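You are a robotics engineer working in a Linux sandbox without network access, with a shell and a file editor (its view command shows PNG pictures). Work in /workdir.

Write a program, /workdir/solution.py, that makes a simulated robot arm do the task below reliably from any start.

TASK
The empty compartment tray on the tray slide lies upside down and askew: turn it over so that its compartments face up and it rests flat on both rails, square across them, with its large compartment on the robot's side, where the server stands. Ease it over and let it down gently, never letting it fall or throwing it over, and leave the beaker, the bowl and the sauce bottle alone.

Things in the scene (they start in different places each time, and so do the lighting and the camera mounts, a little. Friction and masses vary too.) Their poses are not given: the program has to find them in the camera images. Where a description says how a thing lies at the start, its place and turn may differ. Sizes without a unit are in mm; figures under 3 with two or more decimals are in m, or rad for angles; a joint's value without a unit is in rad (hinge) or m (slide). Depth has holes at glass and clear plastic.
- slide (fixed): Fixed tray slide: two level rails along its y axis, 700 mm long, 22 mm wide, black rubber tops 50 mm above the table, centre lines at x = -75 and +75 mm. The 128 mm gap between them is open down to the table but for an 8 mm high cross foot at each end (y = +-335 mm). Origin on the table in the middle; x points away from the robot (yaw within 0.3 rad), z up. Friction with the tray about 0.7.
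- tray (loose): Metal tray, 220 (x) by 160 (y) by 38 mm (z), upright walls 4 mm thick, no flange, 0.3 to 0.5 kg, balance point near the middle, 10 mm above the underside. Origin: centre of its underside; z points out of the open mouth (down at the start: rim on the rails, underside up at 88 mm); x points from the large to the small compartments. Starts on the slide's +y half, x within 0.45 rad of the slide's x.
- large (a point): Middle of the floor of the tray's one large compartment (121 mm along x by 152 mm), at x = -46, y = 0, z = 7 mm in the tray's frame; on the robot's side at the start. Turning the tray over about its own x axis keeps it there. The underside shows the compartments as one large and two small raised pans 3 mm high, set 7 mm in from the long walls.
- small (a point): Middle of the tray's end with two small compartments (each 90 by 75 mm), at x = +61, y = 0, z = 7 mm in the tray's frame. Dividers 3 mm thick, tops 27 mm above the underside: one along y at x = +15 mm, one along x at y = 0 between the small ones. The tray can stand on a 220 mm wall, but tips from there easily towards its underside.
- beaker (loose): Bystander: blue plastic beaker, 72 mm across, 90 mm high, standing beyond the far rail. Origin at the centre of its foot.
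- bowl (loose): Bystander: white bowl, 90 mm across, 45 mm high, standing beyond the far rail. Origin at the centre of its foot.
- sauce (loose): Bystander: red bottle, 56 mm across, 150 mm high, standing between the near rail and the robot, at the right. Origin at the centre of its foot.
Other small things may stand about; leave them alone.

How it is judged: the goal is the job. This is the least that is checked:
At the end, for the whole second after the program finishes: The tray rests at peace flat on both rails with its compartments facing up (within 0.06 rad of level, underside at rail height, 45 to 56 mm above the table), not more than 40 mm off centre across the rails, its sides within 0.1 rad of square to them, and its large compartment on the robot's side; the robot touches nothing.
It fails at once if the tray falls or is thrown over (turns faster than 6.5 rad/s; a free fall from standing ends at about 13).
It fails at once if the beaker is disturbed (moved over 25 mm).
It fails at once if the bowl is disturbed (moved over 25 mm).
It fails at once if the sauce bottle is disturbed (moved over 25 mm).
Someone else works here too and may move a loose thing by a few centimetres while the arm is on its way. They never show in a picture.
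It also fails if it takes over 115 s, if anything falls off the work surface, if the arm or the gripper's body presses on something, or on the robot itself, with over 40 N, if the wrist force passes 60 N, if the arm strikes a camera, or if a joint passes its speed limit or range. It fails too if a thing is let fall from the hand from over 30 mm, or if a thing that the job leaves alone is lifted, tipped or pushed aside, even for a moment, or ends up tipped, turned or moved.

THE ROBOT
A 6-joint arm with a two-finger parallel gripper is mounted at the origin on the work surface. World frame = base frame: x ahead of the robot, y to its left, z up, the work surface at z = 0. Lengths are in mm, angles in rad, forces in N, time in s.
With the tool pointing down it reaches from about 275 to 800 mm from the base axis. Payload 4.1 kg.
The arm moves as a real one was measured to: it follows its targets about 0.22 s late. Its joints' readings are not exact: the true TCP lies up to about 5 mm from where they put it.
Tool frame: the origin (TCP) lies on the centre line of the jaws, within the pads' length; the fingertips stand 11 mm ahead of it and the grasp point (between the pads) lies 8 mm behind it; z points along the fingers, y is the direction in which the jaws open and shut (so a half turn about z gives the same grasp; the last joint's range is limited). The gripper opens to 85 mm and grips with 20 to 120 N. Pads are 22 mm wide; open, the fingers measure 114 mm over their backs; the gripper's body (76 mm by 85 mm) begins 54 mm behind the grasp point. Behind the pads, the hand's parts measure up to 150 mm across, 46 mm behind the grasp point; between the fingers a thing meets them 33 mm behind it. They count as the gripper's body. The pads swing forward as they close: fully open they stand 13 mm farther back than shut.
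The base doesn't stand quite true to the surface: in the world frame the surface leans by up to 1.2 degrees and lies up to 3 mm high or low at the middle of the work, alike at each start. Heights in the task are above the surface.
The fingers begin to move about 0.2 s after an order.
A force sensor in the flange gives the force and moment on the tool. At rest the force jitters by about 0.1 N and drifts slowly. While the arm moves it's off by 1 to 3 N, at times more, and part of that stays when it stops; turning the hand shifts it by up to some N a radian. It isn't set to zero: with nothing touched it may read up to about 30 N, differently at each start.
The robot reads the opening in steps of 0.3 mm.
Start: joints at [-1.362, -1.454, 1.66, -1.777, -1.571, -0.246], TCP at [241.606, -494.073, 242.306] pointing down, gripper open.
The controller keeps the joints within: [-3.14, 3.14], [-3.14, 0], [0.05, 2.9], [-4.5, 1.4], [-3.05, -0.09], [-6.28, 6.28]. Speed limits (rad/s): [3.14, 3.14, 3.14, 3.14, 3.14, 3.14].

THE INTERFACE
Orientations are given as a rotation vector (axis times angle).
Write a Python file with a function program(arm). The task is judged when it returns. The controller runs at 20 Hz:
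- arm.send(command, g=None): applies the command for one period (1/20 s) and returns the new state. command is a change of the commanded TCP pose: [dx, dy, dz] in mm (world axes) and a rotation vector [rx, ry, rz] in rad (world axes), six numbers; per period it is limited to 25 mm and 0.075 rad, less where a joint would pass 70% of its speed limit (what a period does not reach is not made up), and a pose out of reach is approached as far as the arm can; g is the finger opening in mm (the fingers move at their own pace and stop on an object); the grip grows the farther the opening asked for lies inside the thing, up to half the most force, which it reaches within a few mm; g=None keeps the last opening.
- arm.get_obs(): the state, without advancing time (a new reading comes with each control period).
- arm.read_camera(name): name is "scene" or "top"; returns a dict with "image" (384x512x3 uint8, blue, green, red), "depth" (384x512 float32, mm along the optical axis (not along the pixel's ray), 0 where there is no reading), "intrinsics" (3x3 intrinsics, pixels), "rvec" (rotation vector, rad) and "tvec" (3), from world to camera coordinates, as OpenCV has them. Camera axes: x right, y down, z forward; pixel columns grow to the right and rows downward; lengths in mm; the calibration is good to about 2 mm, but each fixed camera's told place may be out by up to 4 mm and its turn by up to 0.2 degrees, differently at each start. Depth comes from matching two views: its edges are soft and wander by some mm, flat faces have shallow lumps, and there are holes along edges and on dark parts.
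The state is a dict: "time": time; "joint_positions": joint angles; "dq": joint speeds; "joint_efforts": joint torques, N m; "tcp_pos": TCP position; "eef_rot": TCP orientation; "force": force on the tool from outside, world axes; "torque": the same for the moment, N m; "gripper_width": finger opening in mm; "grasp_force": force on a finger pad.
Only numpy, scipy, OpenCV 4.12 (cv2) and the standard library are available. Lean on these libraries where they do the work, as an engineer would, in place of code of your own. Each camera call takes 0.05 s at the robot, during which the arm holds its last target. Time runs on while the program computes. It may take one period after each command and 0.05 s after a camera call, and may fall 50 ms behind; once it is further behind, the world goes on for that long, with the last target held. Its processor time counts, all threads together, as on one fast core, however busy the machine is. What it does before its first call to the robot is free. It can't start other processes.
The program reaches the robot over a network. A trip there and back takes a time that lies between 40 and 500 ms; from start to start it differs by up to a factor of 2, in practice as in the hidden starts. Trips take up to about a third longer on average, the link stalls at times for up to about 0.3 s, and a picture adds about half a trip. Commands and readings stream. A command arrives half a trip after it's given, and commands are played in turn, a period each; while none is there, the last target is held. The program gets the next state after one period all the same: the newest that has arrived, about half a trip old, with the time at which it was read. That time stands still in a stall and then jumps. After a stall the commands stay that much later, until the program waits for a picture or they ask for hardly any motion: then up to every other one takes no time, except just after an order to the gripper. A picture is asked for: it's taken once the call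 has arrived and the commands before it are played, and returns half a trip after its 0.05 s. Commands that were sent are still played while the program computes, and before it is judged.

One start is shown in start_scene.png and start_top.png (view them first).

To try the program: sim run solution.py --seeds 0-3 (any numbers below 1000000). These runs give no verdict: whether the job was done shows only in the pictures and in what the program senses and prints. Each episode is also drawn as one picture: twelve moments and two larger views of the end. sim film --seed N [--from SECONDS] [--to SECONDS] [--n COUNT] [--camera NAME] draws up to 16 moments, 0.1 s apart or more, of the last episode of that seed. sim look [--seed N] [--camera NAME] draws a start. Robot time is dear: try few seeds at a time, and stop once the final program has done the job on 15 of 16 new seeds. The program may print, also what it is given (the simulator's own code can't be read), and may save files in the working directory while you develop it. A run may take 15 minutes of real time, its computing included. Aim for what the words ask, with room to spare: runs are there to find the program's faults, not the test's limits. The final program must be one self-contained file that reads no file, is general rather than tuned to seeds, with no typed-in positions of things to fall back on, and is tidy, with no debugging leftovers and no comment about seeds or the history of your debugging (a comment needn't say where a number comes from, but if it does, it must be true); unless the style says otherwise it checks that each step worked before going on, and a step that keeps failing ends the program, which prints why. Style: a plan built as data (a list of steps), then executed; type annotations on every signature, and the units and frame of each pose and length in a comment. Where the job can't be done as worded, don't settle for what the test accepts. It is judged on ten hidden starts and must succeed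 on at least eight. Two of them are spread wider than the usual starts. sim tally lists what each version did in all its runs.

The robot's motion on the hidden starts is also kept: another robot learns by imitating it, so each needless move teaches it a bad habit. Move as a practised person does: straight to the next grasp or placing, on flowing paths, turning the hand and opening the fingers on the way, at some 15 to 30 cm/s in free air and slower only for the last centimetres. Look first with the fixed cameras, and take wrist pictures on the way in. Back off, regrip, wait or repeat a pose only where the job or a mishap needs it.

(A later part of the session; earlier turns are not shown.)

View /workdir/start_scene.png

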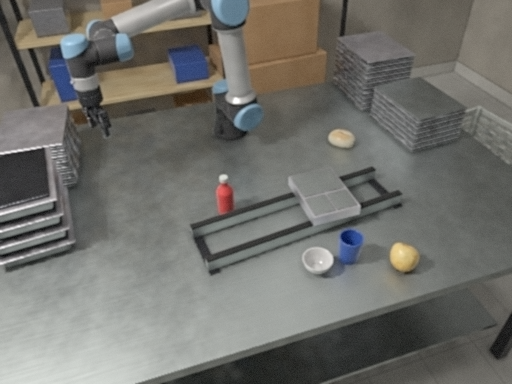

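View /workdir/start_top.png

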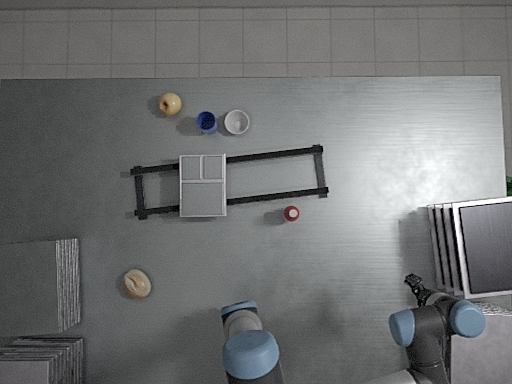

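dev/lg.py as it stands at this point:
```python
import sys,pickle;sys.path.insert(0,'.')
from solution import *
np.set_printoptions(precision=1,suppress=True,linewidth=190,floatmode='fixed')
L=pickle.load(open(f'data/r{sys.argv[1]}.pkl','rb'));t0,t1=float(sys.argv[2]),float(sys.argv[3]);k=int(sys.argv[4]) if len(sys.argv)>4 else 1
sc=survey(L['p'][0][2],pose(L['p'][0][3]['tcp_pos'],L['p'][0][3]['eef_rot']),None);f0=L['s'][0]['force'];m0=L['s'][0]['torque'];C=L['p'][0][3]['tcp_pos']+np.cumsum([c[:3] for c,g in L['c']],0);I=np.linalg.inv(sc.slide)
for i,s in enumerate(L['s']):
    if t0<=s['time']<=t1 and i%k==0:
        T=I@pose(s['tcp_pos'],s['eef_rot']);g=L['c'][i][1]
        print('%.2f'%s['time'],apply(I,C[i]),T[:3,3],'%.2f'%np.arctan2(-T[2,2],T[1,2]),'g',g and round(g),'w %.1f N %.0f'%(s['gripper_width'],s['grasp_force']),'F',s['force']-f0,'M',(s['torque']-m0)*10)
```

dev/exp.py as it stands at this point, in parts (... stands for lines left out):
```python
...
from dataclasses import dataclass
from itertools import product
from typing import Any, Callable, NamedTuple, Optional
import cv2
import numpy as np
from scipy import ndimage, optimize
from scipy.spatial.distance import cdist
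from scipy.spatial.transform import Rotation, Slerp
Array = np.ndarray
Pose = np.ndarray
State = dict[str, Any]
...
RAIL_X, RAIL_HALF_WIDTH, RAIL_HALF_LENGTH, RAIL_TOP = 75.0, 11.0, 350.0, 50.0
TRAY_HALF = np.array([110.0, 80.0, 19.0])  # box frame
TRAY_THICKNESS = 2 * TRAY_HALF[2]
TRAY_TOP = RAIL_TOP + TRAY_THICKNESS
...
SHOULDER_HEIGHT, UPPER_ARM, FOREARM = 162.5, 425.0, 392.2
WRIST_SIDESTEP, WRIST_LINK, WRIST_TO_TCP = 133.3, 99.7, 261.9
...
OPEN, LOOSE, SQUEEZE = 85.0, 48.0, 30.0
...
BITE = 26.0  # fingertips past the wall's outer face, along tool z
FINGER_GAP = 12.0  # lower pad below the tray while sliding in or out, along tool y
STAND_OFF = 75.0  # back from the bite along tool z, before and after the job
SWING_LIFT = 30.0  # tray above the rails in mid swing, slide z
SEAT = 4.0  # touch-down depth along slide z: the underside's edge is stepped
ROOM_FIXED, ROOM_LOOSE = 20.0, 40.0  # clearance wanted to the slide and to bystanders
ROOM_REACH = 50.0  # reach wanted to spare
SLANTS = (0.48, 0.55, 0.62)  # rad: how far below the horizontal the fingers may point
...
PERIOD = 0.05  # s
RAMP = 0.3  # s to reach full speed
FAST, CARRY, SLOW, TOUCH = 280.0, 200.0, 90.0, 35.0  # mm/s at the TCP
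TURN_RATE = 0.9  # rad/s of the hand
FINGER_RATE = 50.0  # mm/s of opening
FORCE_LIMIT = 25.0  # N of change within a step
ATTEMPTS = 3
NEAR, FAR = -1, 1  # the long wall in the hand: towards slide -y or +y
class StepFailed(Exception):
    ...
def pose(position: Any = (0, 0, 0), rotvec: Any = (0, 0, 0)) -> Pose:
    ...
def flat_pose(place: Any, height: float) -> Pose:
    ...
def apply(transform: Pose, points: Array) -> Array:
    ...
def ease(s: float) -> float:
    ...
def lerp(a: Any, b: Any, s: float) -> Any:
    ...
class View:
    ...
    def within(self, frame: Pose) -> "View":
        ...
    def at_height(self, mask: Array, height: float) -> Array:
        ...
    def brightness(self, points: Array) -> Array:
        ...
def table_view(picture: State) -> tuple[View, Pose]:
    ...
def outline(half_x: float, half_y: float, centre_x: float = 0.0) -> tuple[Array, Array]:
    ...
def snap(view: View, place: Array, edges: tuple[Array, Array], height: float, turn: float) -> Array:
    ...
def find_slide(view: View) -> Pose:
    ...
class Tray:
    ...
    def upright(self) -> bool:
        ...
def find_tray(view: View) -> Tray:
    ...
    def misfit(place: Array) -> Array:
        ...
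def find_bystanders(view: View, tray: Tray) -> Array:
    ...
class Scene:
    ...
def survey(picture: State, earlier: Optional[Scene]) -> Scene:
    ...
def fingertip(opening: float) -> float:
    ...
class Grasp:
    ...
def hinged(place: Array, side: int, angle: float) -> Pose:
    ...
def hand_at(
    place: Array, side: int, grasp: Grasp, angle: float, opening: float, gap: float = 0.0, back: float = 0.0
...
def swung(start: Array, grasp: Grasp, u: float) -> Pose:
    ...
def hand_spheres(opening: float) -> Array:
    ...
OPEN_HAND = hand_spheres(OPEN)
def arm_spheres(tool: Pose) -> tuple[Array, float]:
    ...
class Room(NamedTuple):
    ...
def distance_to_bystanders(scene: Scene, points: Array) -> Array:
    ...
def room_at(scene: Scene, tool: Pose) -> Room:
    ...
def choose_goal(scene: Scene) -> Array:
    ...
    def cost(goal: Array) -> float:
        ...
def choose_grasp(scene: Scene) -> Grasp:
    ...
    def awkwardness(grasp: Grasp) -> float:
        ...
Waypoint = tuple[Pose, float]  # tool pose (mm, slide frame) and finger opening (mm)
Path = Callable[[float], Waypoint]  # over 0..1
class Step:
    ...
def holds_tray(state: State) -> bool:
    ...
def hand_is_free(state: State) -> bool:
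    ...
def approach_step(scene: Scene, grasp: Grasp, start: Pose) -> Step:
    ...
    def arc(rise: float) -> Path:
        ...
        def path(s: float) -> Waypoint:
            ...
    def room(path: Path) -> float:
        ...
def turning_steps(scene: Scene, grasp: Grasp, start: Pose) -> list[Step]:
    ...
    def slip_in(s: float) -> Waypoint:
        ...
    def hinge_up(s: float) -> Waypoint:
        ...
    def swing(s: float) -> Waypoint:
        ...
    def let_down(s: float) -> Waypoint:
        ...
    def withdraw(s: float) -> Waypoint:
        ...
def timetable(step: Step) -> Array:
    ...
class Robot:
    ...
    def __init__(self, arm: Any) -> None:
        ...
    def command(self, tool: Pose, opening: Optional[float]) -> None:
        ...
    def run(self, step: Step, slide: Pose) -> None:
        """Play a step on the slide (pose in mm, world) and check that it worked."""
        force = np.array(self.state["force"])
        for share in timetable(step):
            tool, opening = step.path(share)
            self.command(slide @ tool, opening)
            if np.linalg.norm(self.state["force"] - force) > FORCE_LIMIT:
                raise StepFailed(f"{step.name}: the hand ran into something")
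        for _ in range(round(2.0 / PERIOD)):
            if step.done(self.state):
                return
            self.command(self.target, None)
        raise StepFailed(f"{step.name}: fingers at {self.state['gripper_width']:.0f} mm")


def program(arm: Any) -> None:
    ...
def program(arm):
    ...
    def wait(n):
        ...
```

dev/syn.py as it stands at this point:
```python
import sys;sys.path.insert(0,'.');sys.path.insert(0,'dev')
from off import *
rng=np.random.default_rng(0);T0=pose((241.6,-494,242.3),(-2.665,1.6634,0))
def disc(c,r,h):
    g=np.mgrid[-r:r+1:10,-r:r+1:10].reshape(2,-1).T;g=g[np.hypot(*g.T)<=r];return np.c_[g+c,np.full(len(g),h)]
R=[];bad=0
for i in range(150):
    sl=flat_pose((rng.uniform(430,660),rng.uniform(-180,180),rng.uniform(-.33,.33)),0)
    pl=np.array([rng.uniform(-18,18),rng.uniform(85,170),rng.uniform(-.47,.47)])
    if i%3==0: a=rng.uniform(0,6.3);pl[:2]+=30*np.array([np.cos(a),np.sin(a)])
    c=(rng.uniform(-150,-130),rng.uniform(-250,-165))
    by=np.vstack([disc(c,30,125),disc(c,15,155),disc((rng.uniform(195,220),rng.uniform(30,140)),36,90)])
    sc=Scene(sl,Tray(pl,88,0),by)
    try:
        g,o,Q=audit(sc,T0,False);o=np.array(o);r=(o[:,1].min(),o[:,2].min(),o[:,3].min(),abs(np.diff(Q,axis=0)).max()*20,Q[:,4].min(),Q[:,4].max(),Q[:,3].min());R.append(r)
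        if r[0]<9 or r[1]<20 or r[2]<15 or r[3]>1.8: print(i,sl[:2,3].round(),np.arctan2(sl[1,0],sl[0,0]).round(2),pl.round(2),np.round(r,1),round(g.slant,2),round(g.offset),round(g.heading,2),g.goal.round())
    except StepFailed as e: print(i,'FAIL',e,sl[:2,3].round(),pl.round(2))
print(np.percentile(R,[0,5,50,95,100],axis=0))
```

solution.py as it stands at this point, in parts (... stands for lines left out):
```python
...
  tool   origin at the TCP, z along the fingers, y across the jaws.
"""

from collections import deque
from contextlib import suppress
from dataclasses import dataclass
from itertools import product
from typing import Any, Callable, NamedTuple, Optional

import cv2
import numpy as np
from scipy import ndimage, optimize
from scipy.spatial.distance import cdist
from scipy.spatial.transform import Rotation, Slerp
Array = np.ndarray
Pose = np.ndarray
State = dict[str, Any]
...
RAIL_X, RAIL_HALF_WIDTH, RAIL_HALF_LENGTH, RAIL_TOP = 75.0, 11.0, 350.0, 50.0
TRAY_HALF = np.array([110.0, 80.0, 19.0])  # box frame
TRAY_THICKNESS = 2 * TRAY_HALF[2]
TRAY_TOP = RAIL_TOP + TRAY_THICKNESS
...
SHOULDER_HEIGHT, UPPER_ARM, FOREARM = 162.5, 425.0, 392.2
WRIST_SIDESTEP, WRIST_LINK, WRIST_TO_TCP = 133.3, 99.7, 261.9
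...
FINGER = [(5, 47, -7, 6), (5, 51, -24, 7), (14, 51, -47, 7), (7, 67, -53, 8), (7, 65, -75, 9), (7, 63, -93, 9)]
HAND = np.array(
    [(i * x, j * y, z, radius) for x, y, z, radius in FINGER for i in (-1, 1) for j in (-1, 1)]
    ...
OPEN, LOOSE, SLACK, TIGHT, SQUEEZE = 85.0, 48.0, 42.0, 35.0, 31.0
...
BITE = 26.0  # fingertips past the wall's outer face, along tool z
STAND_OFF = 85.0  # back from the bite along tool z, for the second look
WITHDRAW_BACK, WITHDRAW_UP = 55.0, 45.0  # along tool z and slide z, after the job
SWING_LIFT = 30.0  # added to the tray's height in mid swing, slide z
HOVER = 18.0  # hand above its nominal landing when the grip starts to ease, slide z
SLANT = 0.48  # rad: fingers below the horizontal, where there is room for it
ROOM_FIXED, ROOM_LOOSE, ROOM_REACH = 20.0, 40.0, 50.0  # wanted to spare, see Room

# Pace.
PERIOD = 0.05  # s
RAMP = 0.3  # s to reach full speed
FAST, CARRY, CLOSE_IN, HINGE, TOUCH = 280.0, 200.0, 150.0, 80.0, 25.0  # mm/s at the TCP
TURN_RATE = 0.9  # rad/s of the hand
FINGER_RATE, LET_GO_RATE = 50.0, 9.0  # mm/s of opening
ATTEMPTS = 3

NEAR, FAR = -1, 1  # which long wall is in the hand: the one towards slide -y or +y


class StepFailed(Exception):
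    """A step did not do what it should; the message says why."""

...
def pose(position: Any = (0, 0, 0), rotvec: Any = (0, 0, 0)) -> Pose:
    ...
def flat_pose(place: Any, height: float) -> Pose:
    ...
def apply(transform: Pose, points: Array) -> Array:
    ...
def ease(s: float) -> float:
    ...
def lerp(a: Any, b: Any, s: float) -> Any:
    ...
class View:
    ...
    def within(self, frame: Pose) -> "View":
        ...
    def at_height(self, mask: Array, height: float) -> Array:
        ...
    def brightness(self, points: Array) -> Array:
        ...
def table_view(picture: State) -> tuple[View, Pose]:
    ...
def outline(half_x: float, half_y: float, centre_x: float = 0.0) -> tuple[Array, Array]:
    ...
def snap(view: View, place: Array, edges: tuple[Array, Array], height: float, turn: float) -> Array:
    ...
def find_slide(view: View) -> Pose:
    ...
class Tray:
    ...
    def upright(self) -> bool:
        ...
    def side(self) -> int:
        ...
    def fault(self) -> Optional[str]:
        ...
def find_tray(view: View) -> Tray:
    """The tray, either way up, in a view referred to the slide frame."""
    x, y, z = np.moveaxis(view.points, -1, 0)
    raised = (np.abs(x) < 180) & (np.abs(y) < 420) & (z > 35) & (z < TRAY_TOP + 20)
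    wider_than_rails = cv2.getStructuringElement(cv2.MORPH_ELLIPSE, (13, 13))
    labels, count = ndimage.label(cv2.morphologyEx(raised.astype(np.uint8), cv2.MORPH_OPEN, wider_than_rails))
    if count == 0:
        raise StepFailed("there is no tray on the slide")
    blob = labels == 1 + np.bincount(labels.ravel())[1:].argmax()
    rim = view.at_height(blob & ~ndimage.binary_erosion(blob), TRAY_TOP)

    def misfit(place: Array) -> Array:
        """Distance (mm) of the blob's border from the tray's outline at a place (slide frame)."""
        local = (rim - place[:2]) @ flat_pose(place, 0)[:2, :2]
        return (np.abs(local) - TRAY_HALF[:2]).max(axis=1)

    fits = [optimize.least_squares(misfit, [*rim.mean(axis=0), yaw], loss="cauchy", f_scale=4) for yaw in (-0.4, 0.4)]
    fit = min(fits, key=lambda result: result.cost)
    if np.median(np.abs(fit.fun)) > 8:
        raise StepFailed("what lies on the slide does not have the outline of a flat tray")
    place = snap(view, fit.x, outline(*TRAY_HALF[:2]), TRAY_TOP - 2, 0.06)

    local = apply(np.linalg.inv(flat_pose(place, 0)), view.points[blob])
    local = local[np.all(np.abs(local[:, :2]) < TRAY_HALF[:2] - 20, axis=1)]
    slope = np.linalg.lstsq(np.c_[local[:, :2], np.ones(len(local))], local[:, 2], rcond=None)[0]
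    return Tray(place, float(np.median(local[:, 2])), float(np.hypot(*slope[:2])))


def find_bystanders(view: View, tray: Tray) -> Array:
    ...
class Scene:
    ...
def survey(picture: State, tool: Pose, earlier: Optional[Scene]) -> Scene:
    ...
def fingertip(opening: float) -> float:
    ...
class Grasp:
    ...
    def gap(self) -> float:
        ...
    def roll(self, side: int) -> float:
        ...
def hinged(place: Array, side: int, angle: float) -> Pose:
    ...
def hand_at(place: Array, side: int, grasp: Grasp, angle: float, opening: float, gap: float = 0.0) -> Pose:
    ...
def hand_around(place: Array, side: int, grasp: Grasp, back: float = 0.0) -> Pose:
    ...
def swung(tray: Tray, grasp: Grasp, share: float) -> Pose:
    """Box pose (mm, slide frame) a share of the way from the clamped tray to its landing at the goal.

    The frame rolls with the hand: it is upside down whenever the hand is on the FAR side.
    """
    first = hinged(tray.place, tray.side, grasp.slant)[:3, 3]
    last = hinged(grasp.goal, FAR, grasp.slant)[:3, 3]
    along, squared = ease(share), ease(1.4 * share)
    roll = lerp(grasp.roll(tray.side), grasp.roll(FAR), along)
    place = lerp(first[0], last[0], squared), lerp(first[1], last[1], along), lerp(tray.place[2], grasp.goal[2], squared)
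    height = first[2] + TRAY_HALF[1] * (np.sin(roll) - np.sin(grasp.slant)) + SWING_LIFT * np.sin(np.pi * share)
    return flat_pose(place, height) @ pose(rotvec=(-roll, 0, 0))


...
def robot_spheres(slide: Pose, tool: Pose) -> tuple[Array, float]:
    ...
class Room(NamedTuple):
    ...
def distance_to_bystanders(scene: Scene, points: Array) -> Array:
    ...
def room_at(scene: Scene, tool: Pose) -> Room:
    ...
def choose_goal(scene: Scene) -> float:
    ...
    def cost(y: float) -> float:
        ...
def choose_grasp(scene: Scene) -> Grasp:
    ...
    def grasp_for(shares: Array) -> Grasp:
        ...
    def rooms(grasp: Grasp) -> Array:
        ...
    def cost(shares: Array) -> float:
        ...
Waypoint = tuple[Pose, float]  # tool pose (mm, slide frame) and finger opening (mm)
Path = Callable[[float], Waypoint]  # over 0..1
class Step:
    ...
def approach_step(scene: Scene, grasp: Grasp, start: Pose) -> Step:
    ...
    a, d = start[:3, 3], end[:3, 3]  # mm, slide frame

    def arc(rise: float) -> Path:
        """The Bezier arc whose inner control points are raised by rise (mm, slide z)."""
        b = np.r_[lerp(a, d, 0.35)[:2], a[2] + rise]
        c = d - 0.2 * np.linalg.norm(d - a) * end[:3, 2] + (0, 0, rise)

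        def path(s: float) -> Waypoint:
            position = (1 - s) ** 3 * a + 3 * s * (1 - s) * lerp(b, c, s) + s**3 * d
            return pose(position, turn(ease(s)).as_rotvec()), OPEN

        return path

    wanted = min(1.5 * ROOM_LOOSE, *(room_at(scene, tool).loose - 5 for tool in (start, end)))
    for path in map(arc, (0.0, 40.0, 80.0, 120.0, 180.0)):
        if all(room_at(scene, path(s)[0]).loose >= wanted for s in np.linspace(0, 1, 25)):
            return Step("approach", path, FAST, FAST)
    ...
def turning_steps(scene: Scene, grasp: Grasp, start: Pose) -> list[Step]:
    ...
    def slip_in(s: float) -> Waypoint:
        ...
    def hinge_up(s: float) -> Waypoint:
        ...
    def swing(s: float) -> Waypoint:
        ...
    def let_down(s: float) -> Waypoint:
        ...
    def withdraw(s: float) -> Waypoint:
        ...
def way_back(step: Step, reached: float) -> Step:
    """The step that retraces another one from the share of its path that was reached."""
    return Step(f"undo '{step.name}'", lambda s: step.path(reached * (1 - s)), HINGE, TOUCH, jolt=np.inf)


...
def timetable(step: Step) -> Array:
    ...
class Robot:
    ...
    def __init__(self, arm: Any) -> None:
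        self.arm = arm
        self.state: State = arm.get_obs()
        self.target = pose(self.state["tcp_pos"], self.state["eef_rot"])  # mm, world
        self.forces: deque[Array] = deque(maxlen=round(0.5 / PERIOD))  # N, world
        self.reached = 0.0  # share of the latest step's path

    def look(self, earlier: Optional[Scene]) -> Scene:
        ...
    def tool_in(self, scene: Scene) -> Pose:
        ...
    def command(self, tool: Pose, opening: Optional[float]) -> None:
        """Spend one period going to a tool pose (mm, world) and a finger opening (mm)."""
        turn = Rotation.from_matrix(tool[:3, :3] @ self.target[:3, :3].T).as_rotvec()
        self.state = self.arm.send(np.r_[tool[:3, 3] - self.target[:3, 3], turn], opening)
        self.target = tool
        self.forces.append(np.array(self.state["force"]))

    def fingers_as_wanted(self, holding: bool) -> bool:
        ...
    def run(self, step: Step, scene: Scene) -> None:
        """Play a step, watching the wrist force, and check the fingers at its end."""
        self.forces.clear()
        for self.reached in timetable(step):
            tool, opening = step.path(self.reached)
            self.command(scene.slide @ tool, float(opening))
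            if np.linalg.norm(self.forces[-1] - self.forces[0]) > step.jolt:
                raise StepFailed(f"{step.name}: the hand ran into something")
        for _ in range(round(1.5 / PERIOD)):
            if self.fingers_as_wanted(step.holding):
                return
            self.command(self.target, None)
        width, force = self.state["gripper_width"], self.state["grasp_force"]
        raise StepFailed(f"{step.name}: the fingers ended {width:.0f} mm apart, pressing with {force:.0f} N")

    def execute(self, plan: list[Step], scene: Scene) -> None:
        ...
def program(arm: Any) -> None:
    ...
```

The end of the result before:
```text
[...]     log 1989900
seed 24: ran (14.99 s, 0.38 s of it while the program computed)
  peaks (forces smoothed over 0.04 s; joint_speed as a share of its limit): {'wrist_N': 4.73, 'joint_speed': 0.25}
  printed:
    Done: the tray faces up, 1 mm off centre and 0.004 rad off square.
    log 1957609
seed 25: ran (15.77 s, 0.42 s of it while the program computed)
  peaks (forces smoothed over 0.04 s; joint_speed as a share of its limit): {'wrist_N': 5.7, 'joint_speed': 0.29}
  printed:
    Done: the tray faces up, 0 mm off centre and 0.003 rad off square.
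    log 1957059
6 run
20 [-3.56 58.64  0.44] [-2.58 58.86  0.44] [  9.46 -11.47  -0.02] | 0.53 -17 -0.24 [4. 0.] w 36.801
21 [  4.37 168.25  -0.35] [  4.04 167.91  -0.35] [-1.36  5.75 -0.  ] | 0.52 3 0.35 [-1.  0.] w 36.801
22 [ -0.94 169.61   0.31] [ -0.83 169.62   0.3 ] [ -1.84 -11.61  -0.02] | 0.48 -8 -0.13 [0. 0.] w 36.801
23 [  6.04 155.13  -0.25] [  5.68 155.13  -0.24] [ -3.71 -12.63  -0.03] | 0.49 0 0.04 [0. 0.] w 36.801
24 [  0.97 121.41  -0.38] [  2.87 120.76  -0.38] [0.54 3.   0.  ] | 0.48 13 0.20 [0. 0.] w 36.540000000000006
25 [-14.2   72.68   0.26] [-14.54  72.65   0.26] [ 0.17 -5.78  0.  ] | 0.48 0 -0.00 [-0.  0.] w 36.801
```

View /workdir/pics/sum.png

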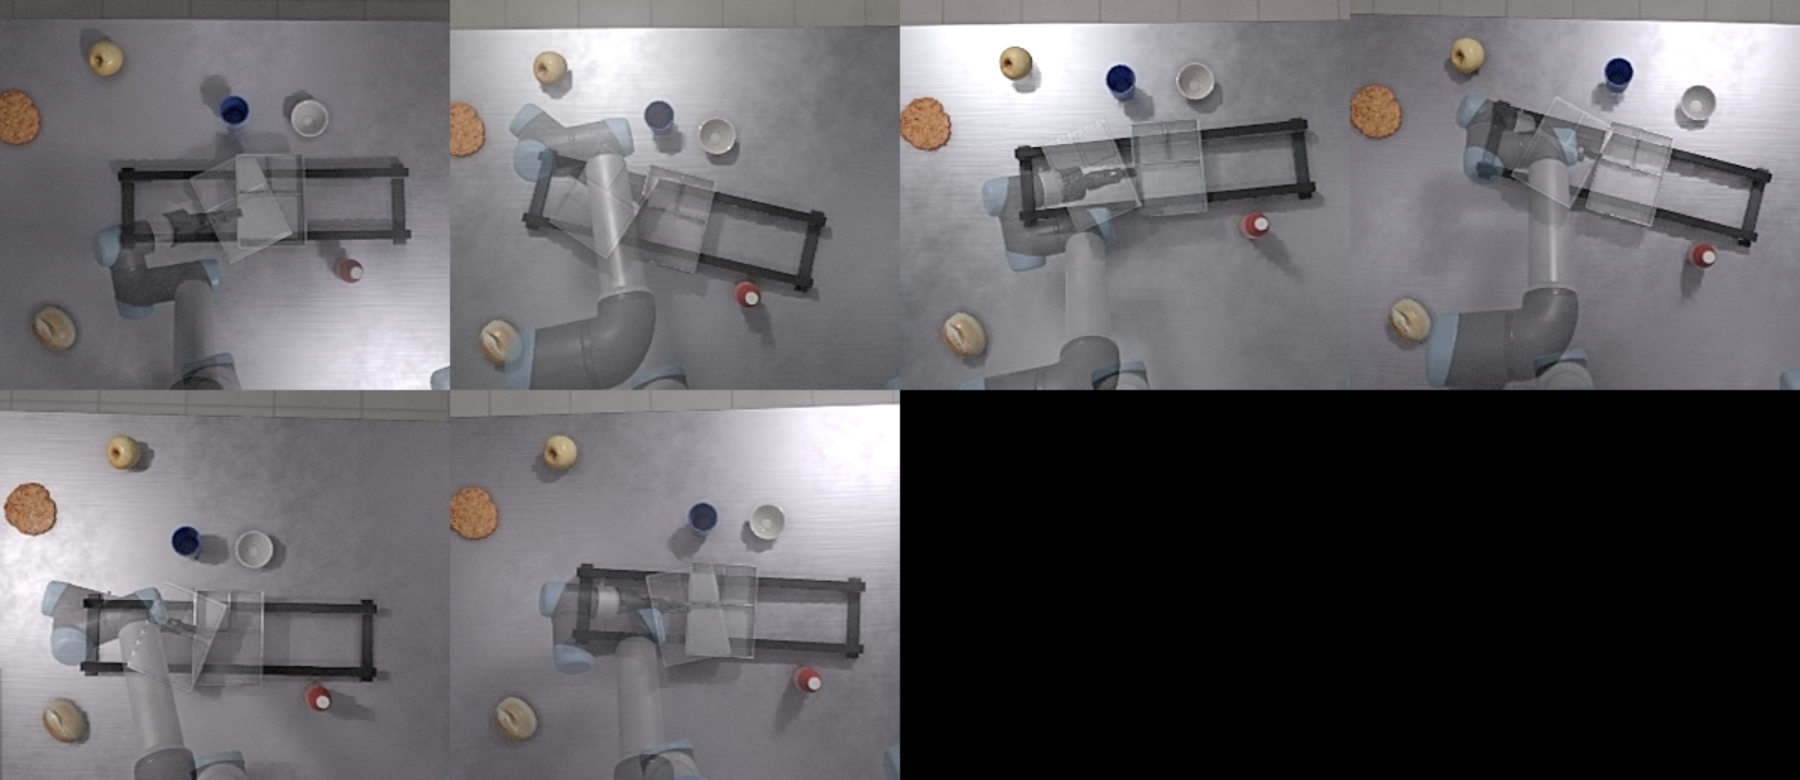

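```bash
cd /workdir; python3 - <<'E'
s=open('solution.py').read()
def rep(a,b):
    global s
    assert a in s,a
    s=s.replace(a,b)
rep('''    return Step(f"undo '{step.name}'", lambda s: step.path(reached * (1 - s)), HINGE, TOUCH, jolt=np.inf)''','''
    def path(s: float) -> Waypoint:
        return step.path(reached * (1 - s))

    return Step(f"undo '{step.name}'", path, HINGE, TOUCH, jolt=np.inf)''')
rep('''    fit = min(fits, key=lambda result: result.cost)''','''    fit = min(fits, key=attrgetter("cost"))''')
rep("from typing import","from operator import attrgetter\nfrom typing import")
rep('''        self.reached = 0.0''','''        self.trail: deque[Array] = deque(maxlen=round(PATIENCE / PERIOD))  # latest TCP targets, mm, world
        self.reached = 0.0''')
rep('''        self.target = tool
''','''        self.target = tool
        self.trail.append(tool[:3, 3])
''')
rep("ATTEMPTS = 3\n","PATIENCE = 3.0  # s that the arm and the fingers may be behind their orders\nATTEMPTS = 3\n")
rep('''"""Play a step, watching the wrist force, and check the fingers at its end."""''','''"""Play a step, watching the wrist force, and check the arm and the fingers at its end."""''')
rep('''        for self.reached in timetable(step):
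            tool, opening = step.path(self.reached)
            self.command(scene.slide @ tool, float(opening))
''','''        for share in timetable(step):
            tool, opening = step.path(share)
            self.command(scene.slide @ tool, float(opening))
            self.reached = share
''')
rep('''        for _ in range(round(1.5 / PERIOD)):''','''        if np.linalg.norm(np.array(self.trail) - self.state["tcp_pos"], axis=1).min() > 20:  # mm
            raise StepFailed(f"{step.name}: the arm did not follow the path")
        for _ in range(round(PATIENCE / PERIOD)):''')
rep('''    place = lerp(first[0], last[0], squared), lerp(first[1], last[1], along), lerp(tray.place[2], grasp.goal[2], squared)
''','''    x, y = lerp(first[0], last[0], squared), lerp(first[1], last[1], along)
    yaw = lerp(tray.place[2], grasp.goal[2], squared)
''')
rep("return flat_pose(place, height) @ pose(rotvec=(-roll","return flat_pose((x, y, yaw), height) @ pose(rotvec=(-roll")
open('solution.py','w').write(s)
E
sed -i 's/rng.uniform(85,170)/rng.uniform(40,110)/' dev/syn.py; OMP_NUM_THREADS=1 python3 dev/syn.py; python3 dev/lg.py 21 9.9 11.2 1; sim film --seed 21 --from 10.3 --to 13.3 --n 16; awk 'length>120' solution.py; cat solution.py | sed -n 1,300p
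```

```text
71 [655. -29.] 0.32 [-3.04 52.79  0.27] [17.  72.  -7.   nan -2.6 -1.   nan] 0.48 -4 -0.07 [0. 0. 0.]
98 [ 472. -153.] 0.28 [-12.65  46.64   0.44] [16.  59.  98.   1.8 -2.5 -1.2 -4. ] 0.48 -12 -0.2 [-0.  0.  0.]
[[ 10.     31.     -7.        nan  -2.665  -1.24      nan]
 [ 12.     37.     44.35      nan  -2.66   -1.03      nan]
 [ 18.     60.5   177.5       nan  -2.58   -0.713     nan]
 [ 20.     84.55  265.        nan  -2.27   -0.526     nan]
 [ 20.    103.    265.        nan  -2.079  -0.494     nan]]
9.90 [ -4.5  36.2 154.5] [ -4.6  37.4 162.1] 2.61 g 35 w 36.8 N 62 F [-2.7 -2.1 -3.2] M [ 20.1 -12.3   1.1]
9.96 [ -4.5  36.2 154.1] [ -4.6  37.0 160.2] 2.61 g 35 w 36.8 N 62 F [-2.8 -2.4 -3.6] M [ 20.2 -12.3   1.1]
9.99 [ -4.5  36.2 153.6] [ -4.6  36.8 159.3] 2.61 g 36 w 36.8 N 62 F [-2.6 -1.9 -3.2] M [ 20.1 -12.3   1.0]
10.04 [ -4.5  36.2 153.1] [ -4.6  36.6 158.2] 2.62 g 36 w 36.8 N 62 F [-2.8 -1.7 -3.0] M [ 20.4 -12.3   1.1]
10.10 [ -4.5  36.2 152.6] [ -4.6  36.5 157.3] 2.62 g 37 w 36.8 N 62 F [-3.1 -2.0 -2.4] M [ 20.3 -12.3   1.3]
10.16 [ -4.5  36.2 152.1] [ -4.6  36.4 156.6] 2.62 g 37 w 36.8 N 62 F [-3.4 -2.4 -2.5] M [ 20.3 -12.3   1.2]
10.20 [ -4.5  36.2 151.7] [ -4.6  36.3 156.3] 2.62 g 38 w 36.8 N 62 F [-3.3 -2.5 -2.6] M [ 20.2 -12.1   1.1]
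10.25 [ -4.5  36.1 151.2] [ -4.6  36.3 155.9] 2.62 g 38 w 36.8 N 62 F [-3.3 -2.2 -2.7] M [ 20.0 -12.1   1.2]
10.29 [ -4.6  36.0 150.9] [ -4.6  36.3 155.6] 2.62 g 39 w 36.8 N 62 F [-2.8 -2.1 -2.8] M [ 20.0 -12.1   1.0]
10.34 [ -4.6  35.8 150.6] [ -4.6  36.2 155.1] 2.62 g 39 w 36.8 N 62 F [-3.0 -2.2 -3.1] M [ 19.8 -12.2   1.1]
10.35 [ -4.6  35.7 150.3] [ -4.6  36.2 155.0] 2.62 g 39 w 36.8 N 62 F [-3.2 -2.2 -2.8] M [ 20.0 -12.3   1.2]
10.40 [ -4.6  35.5 150.0] [ -4.6  36.2 154.5] 2.62 g 40 w 36.8 N 62 F [-3.0 -2.1 -2.6] M [ 20.2 -12.2   1.1]
10.50 [ -4.6  35.3 149.7] [ -4.6  36.2 153.6] 2.62 g 40 w 36.8 N 62 F [-3.2 -2.8 -3.0] M [ 20.0 -12.2   1.3]
10.54 [ -4.6  35.2 149.4] [ -4.6  36.2 153.2] 2.62 g 41 w 36.8 N 62 F [-3.0 -2.7 -2.5] M [ 20.2 -12.1   1.1]
10.57 [ -4.7  35.0 149.0] [ -4.6  36.2 152.9] 2.62 g 41 w 36.8 N 59 F [-3.1 -2.5 -2.5] M [ 19.3 -11.6   1.2]
10.65 [ -4.7  34.9 148.7] [ -4.6  36.2 152.2] 2.62 g 42 w 37.3 N 41 F [-2.8 -2.3 -2.3] M [ 20.3 -12.2   1.1]
10.70 [ -4.7  35.0 147.7] [ -4.6  36.2 151.7] 2.62 g 43 w 37.6 N 26 F [-2.9 -2.3 -2.3] M [ 20.4 -12.2   1.0]
10.76 [ -4.9  36.0 144.5] [ -4.6  36.0 151.2] 2.62 g 45 w 38.1 N 13 F [-3.0 -2.3 -2.1] M [ 19.6 -11.8   1.0]
10.80 [ -5.0  36.9 141.4] [ -4.6  36.0 150.9] 2.62 g 48 w 38.6 N 5 F [-3.2 -1.9 -2.3] M [ 21.4 -12.7   1.0]
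10.84 [ -5.1  37.7 138.1] [ -4.6  35.9 150.7] 2.62 g 50 w 38.9 N 4 F [-3.5 -2.7 -1.8] M [ 19.1 -11.6   1.8]
10.89 [ -5.3  38.4 134.8] [ -4.6  35.8 150.3] 2.62 g 53 w 39.4 N 2 F [-3.4 -3.4 -1.4] M [ 15.8 -10.0   2.3]
10.94 [ -5.5  38.9 131.5] [ -4.7  35.6 150.0] 2.62 g 55 w 39.9 N 1 F [-3.4 -3.3 -1.6] M [ 15.8 -10.1   2.2]
10.99 [ -5.6  39.3 128.1] [ -4.7  35.5 149.6] 2.62 g 58 w 40.2 N 2 F [-3.7 -2.6 -1.7] M [ 17.9 -11.1   1.8]
11.03 [ -5.8  39.6 124.6] [ -4.7  35.4 149.4] 2.62 g 60 w 40.5 N 3 F [-3.3 -1.9 -1.6] M [ 18.2 -11.2   1.4]
11.07 [ -6.0  39.8 121.1] [ -4.7  35.3 149.1] 2.62 g 63 w 41.0 N 1 F [-3.4 -1.7  0.5] M [14.8 -8.3  1.0]
11.15 [ -6.3  39.8 117.6] [ -4.7  35.5 147.9] 2.62 g 65 w 41.8 N 1 F [-2.9 -0.2  0.5] M [15.7 -7.9 -0.8]
11.20 [ -6.5  39.7 114.0] [ -4.8  35.9 146.2] 2.62 g 68 w 42.5 N 1 F [-3.3 -0.9  0.1] M [15.6 -8.3  0.0]
picture: /workdir/pics/part_0_21.png
"""Turn the compartment tray over on the tray slide, with a single grasp.

The hand slants down into the gap between the rails and slips around the tray's
long wall. The lower finger hinges the tray up on its far edge until it lies
parallel to the fingers, which then clamp it. The hand swings it over, squaring
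it on the way, sets the far edge on the rails and lowers the held edge on the
lower finger.

Lengths are in mm, angles in rad, times in s, forces in N. A Pose is a 4x4 matrix.
Frames:
  world  the robot's base frame.
  slide  origin on the table in the middle of the slide, y along the rails, z up.
  box    origin in the middle of the tray's bounding box, x along the tray's x,
         z up while the tray lies on the rails.
  tool   origin at the TCP, z along the fingers, y across the jaws.
"""

from collections import deque
from contextlib import suppress
from dataclasses import dataclass
from itertools import product
from operator import attrgetter
from typing import Any, Callable, NamedTuple, Optional

import cv2
import numpy as np
from scipy import ndimage, optimize
from scipy.spatial.distance import cdist
from scipy.spatial.transform import Rotation, Slerp

Array = np.ndarray
Pose = np.ndarray
State = dict[str, Any]

# Slide and tray (mm, slide frame unless noted).
RAIL_X, RAIL_HALF_WIDTH, RAIL_HALF_LENGTH, RAIL_TOP = 75.0, 11.0, 350.0, 50.0
TRAY_HALF = np.array([110.0, 80.0, 19.0])  # box frame
TRAY_THICKNESS = 2 * TRAY_HALF[2]
TRAY_TOP = RAIL_TOP + TRAY_THICKNESS

# Arm (mm, along its links): UR5e proportions, with the gripper on the flange.
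SHOULDER_HEIGHT, UPPER_ARM, FOREARM = 162.5, 425.0, 392.2
WRIST_SIDESTEP, WRIST_LINK, WRIST_TO_TCP = 133.3, 99.7, 261.9

# Spheres that cover the open hand: x, y, z, radius (mm, tool frame).
FINGER = [(5, 47, -7, 6), (5, 51, -24, 7), (14, 51, -47, 7), (7, 67, -53, 8), (7, 65, -75, 9), (7, 63, -93, 9)]
HAND = np.array(
    [(i * x, j * y, z, radius) for x, y, z, radius in FINGER for i in (-1, 1) for j in (-1, 1)]
    + [(0, 0, z, 44) for z in np.linspace(-95, -WRIST_TO_TCP - 20, 6)]
)

# Finger openings (mm). The grip on the tray fades between TIGHT and SLACK.
OPEN, LOOSE, SLACK, TIGHT, SQUEEZE = 85.0, 48.0, 42.0, 35.0, 31.0

# The manoeuvre (mm unless noted).
BITE = 26.0  # fingertips past the wall's outer face, along tool z
STAND_OFF = 85.0  # back from the bite along tool z, for the second look
WITHDRAW_BACK, WITHDRAW_UP = 55.0, 45.0  # along tool z and slide z, after the job
SWING_LIFT = 30.0  # added to the tray's height in mid swing, slide z
HOVER = 18.0  # hand above its nominal landing when the grip starts to ease, slide z
SLANT = 0.48  # rad: fingers below the horizontal, where there is room for it
ROOM_FIXED, ROOM_LOOSE, ROOM_REACH = 20.0, 40.0, 50.0  # wanted to spare, see Room

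# Pace.
PERIOD = 0.05  # s
RAMP = 0.3  # s to reach full speed
FAST, CARRY, CLOSE_IN, HINGE, TOUCH = 280.0, 200.0, 150.0, 80.0, 25.0  # mm/s at the TCP
TURN_RATE = 0.9  # rad/s of the hand
FINGER_RATE, LET_GO_RATE = 50.0, 9.0  # mm/s of opening
PATIENCE = 3.0  # s that the arm and the fingers may be behind their orders
ATTEMPTS = 3

NEAR, FAR = -1, 1  # which long wall is in the hand: the one towards slide -y or +y


class StepFailed(Exception):
    """A step did not do what it should; the message says why."""


# --------------------------------------------------------------------- geometry


def pose(position: Any = (0, 0, 0), rotvec: Any = (0, 0, 0)) -> Pose:
    """Pose from a position (mm) and a rotation vector (rad), in the caller's frame."""
    result = np.eye(4)
    result[:3, :3] = cv2.Rodrigues(np.array(rotvec, float))[0]
    result[:3, 3] = position
    return result


def flat_pose(place: Any, height: float) -> Pose:
    """Level pose from (x mm, y mm, yaw rad) and a height (mm), in the caller's frame."""
    return pose((place[0], place[1], height), (0, 0, place[2]))


def apply(transform: Pose, points: Array) -> Array:
    """Points (..., 3; mm) taken from a pose's own frame to its parent frame."""
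    return points @ transform[:3, :3].T + transform[:3, 3]


def ease(s: float) -> float:
    """Smooth step from 0 to 1."""
    s = min(max(s, 0.0), 1.0)
    return s * s * (3 - 2 * s)


def lerp(a: Any, b: Any, s: float) -> Any:
    """The value a share s of the way from a to b."""
    return a + (b - a) * s


# ------------------------------------------------------------------- perception


@dataclass(frozen=True)
class View:
    """One picture from the top camera, referred to a frame that lies on the table."""

    grey: Array  # (rows, columns) brightness
    points: Array  # (rows, columns, 3) mm, that frame
    eye: Array  # camera centre, mm, that frame
    projection: Array  # 3x4, from mm in that frame to pixels

    def within(self, frame: Pose) -> "View":
        """The same picture referred to another frame, given in this view's frame."""
        back = np.linalg.inv(frame)
        return View(self.grey, apply(back, self.points), apply(back, self.eye), self.projection @ frame)

    def at_height(self, mask: Array, height: float) -> Array:
        """Where the rays of the masked pixels cross a height: (n, 2) mm, view's frame."""
        rays = self.points[mask] - self.eye
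        return (self.eye + rays * (height - self.eye[2]) / rays[:, 2:])[:, :2]

    def brightness(self, points: Array) -> Array:
        """The picture's brightness at points (..., 3; mm, view's frame)."""
        pixels = points @ self.projection[:, :3].T + self.projection[:, 3]
        rows_columns = [pixels[..., 1] / pixels[..., 2], pixels[..., 0] / pixels[..., 2]]
        return ndimage.map_coordinates(self.grey, rows_columns, order=1, mode="nearest")


def table_view(picture: State) -> tuple[View, Pose]:
    """The picture in the world frame, and the pose of the table top (mm, world).

    The table's height is known better than the camera measures it, so the depth is
    scaled to put the middle of the work at z = 0; only the lean is taken from it.
    """
    camera = pose(np.ravel(picture["tvec"]), np.ravel(picture["rvec"]))
    intrinsics, depth = np.asarray(picture["intrinsics"]), picture["depth"]
    nearest = ndimage.distance_transform_edt(depth == 0, return_distances=False, return_indices=True)
    rows, columns = np.indices(depth.shape)
    pixels = np.stack([columns, rows, np.ones(depth.shape)], axis=-1)
    rays = pixels @ (np.linalg.inv(intrinsics).T @ camera[:3, :3]) * depth[tuple(nearest)][..., None]
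    eye = np.linalg.inv(camera)[:3, 3]

    middle = np.array([550.0, 0.0, 0.0])  # middle of the arm's reach, mm, world
    near = (eye - middle + rays[::3, ::3]).reshape(-1, 3)
    near = near[np.all(np.abs(near) < (350, 550, 30), axis=1)]
    if len(near) < 1000:
        raise StepFailed("the table is not in the picture")
    design, keep = np.c_[near[:, :2], np.ones(len(near))], np.ones(len(near), bool)
    for _ in range(4):
        plane = np.linalg.lstsq(design[keep], near[keep, 2], rcond=None)[0]
        residual = near[:, 2] - design @ plane
        keep = np.abs(residual) < 2.5 * residual[keep].std()

    grey = cv2.cvtColor(picture["image"], cv2.COLOR_BGR2GRAY).astype(float)
    view = View(grey, eye + rays * eye[2] / (eye[2] - plane[2]), eye, intrinsics @ camera[:3])
    return view, pose(middle, (plane[1], -plane[0], 0))


def outline(half_x: float, half_y: float, centre_x: float = 0.0) -> tuple[Array, Array]:
    """Points (n, 3; mm) around a rectangle in its own frame, and their outward normals."""
    points, normals = [], []
    for sign in (-1, 1):
        for y in np.arange(4 - half_y, half_y, 8):
            points.append((centre_x + sign * half_x, y, 0))
            normals.append((sign, 0, 0))
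        for x in np.arange(4 - half_x, half_x, 8):
            points.append((centre_x + x, sign * half_y, 0))
            normals.append((0, sign, 0))
    return np.array(points), np.array(normals)


def snap(view: View, place: Array, edges: tuple[Array, Array], height: float, turn: float) -> Array:
    """Refine a place (x mm, y mm, yaw rad; view's frame) onto the picture's edges.

    The edges lie at the given height (mm); the yaw is searched within +-turn (rad).
    """
    points, normals = edges
    for reach, swing in ((4.5, turn), (1.5, turn / 3)):
        shifts = np.array(list(product(*[np.linspace(-reach, reach, 7)] * 2, [0.0])))[:, None]
        trials = []
        for yaw in place[2] + np.linspace(-swing, swing, 7):
            frame = flat_pose((place[0], place[1], yaw), height)
            inside = view.brightness(apply(frame, points - 2 * normals) + shifts)
            outside = view.brightness(apply(frame, points + 2 * normals) + shifts)
            contrast = np.sqrt(np.abs(inside - outside)).mean(axis=1)
            trials.append((contrast.max(), *(place[:2] + shifts[contrast.argmax(), 0, :2]), yaw))
        place = np.array(max(trials)[1:])
    return place


def find_slide(view: View) -> Pose:
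    """The slide's pose (mm) in the view's frame, from two lines at rail height."""
    x, y, z = np.moveaxis(view.points, -1, 0)
    beside_taller = ndimage.binary_dilation(z > RAIL_TOP + 18, iterations=4)
    mask = (np.abs(x) < 400) & (np.abs(y) < 650) & (z > RAIL_TOP - 18) & ~beside_taller
    points = view.at_height(mask, RAIL_TOP)

    span, gauge, votes = 800, int(2 * RAIL_X), []  # mm
    for yaw in np.arange(-0.6, 0.6, 0.01):
        counts = np.histogram(points @ (np.cos(yaw), np.sin(yaw)), 2 * span, (-span, span))[0]
        counts = ndimage.uniform_filter1d(counts.astype(float), int(2 * RAIL_HALF_WIDTH))
        both = np.minimum(counts[:-gauge], counts[gauge:])
        votes.append((both.max(), both.argmax() + RAIL_X - span, yaw))
    _, across, yaw = max(votes)
    x_axis, y_axis = np.array([np.cos(yaw), np.sin(yaw)]), np.array([-np.sin(yaw), np.cos(yaw)])
    on_rails = np.abs(np.abs(points @ x_axis - across) - RAIL_X) < RAIL_HALF_WIDTH
    along = np.sort(points[on_rails] @ y_axis)
    if len(along) < 300:
        raise StepFailed("the rails are not in the picture")
    ends = np.searchsorted(along, along + 2 * RAIL_HALF_LENGTH) - 1
    first = np.argmax(ends - np.arange(len(along)))
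    place = np.r_[across * x_axis + (along[first] + along[ends[first]]) / 2 * y_axis, yaw]

    rails = [outline(RAIL_HALF_WIDTH, RAIL_HALF_LENGTH, x) for x in (-RAIL_X, RAIL_X)]
    edges = np.vstack([rail[0] for rail in rails]), np.vstack([rail[1] for rail in rails])
    return flat_pose(snap(view, place, edges, RAIL_TOP, 0.015), 0.0)


@dataclass(frozen=True)
class Tray:
    """The tray as seen on the rails."""

    place: Array  # x mm, y mm, yaw rad; slide frame
    floor: float  # height of the surface seen inside its outline, mm, slide z
    lean: float  # of that surface, rad from level

    @property
    def upright(self) -> bool:
        """Whether the compartments face up."""
        return self.floor < RAIL_TOP + TRAY_HALF[2]

    @property
    def side(self) -> int:
        """The wall to take: turning the tray over carries the hand from NEAR to FAR."""
        return FAR if self.upright else NEAR

    def fault(self) -> Optional[str]:
        """What keeps the job from being done, if anything."""
        if not self.upright:
            return "the tray lies upside down"
        if self.lean > 0.1:
            return "the tray does not lie flat"
        if abs(self.place[2]) > 0.07 or abs(self.place[0]) > 28:
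            return f"the tray is {self.place[2]:.2f} rad off square and {self.place[0]:.0f} mm off centre"
        return None


def find_tray(view: View) -> Tray:
    """The tray, either way up, in a view referred to the slide frame."""
    x, y, z = np.moveaxis(view.points, -1, 0)
    raised = (np.abs(x) < 180) & (np.abs(y) < 420) & (z > 35) & (z < TRAY_TOP + 20)
    wider_than_rails = cv2.getStructuringElement(cv2.MORPH_ELLIPSE, (13, 13))
    labels, count = ndimage.label(cv2.morphologyEx(raised.astype(np.uint8), cv2.MORPH_OPEN, wider_than_rails))
    if count == 0:
        raise StepFailed("there is no tray on the slide")
    blob = labels == 1 + np.bincount(labels.ravel())[1:].argmax()
    rim = view.at_height(blob & ~ndimage.binary_erosion(blob), TRAY_TOP)

    def misfit(place: Array) -> Array:
        """Distance (mm) of the blob's border from the tray's outline at a place (slide frame)."""
        local = (rim - place[:2]) @ flat_pose(place, 0)[:2, :2]
        return (np.abs(local) - TRAY_HALF[:2]).max(axis=1)

    fits = [optimize.least_squares(misfit, [*rim.mean(axis=0), yaw], loss="cauchy", f_scale=4) for yaw in (-0.4, 0.4)]
    fit = min(fits, key=attrgetter("cost"))
    if np.median(np.abs(fit.fun)) > 8:
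        raise StepFailed("what lies on the slide does not have the outline of a flat tray")
    place = snap(view, fit.x, outline(*TRAY_HALF[:2]), TRAY_TOP - 2, 0.06)

    local = apply(np.linalg.inv(flat_pose(place, 0)), view.points[blob])
    local = local[np.all(np.abs(local[:, :2]) < TRAY_HALF[:2] - 20, axis=1)]
    slope = np.linalg.lstsq(np.c_[local[:, :2], np.ones(len(local))], local[:, 2], rcond=None)[0]
    return Tray(place, float(np.median(local[:, 2])), float(np.hypot(*slope[:2])))


def find_bystanders(view: View, tray: Tray) -> Array:
    """Tops of the things around the slide as columns: (n, 3) mm, slide frame."""
    x, y, z = np.moveaxis(view.points, -1, 0)
    on_tray = np.abs(apply(np.linalg.inv(flat_pose(tray.place, 0)), view.points)[..., :2]) < TRAY_HALF[:2]
    on_slide = (np.abs(x) < RAIL_X + RAIL_HALF_WIDTH) & (np.abs(y) < RAIL_HALF_LENGTH) & (z < RAIL_TOP + 15)
    known = ndimage.binary_dilation((on_tray.all(axis=-1) | on_slide) & (z > 20), iterations=3)
    labels, _ = ndimage.label(ndimage.binary_opening((z > 20) & ~known, np.ones((3, 3))))
    robot = np.unique(labels[z > 220])
    points = view.points[(labels > 0) & ~np.isin(labels, robot) & (np.abs(x) < 400) & (np.abs(y) < 600)]
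    points = points[np.argsort(-points[:, 2])]
    return points[np.unique(np.round(points[:, :2] / 10), axis=0, return_index=True)[1]]


/workdir/dev/off.py:8: RuntimeWarning: invalid value encountered in arccos
  q2=-(np.arctan2(z,r)+np.arccos((425**2+sp**2-392.2**2)/(2*425*sp)));q3=np.pi-np.arccos((425**2+392.2**2-sp**2)/(2*425*392.2))
```

View /workdir/pics/part_0_21.png

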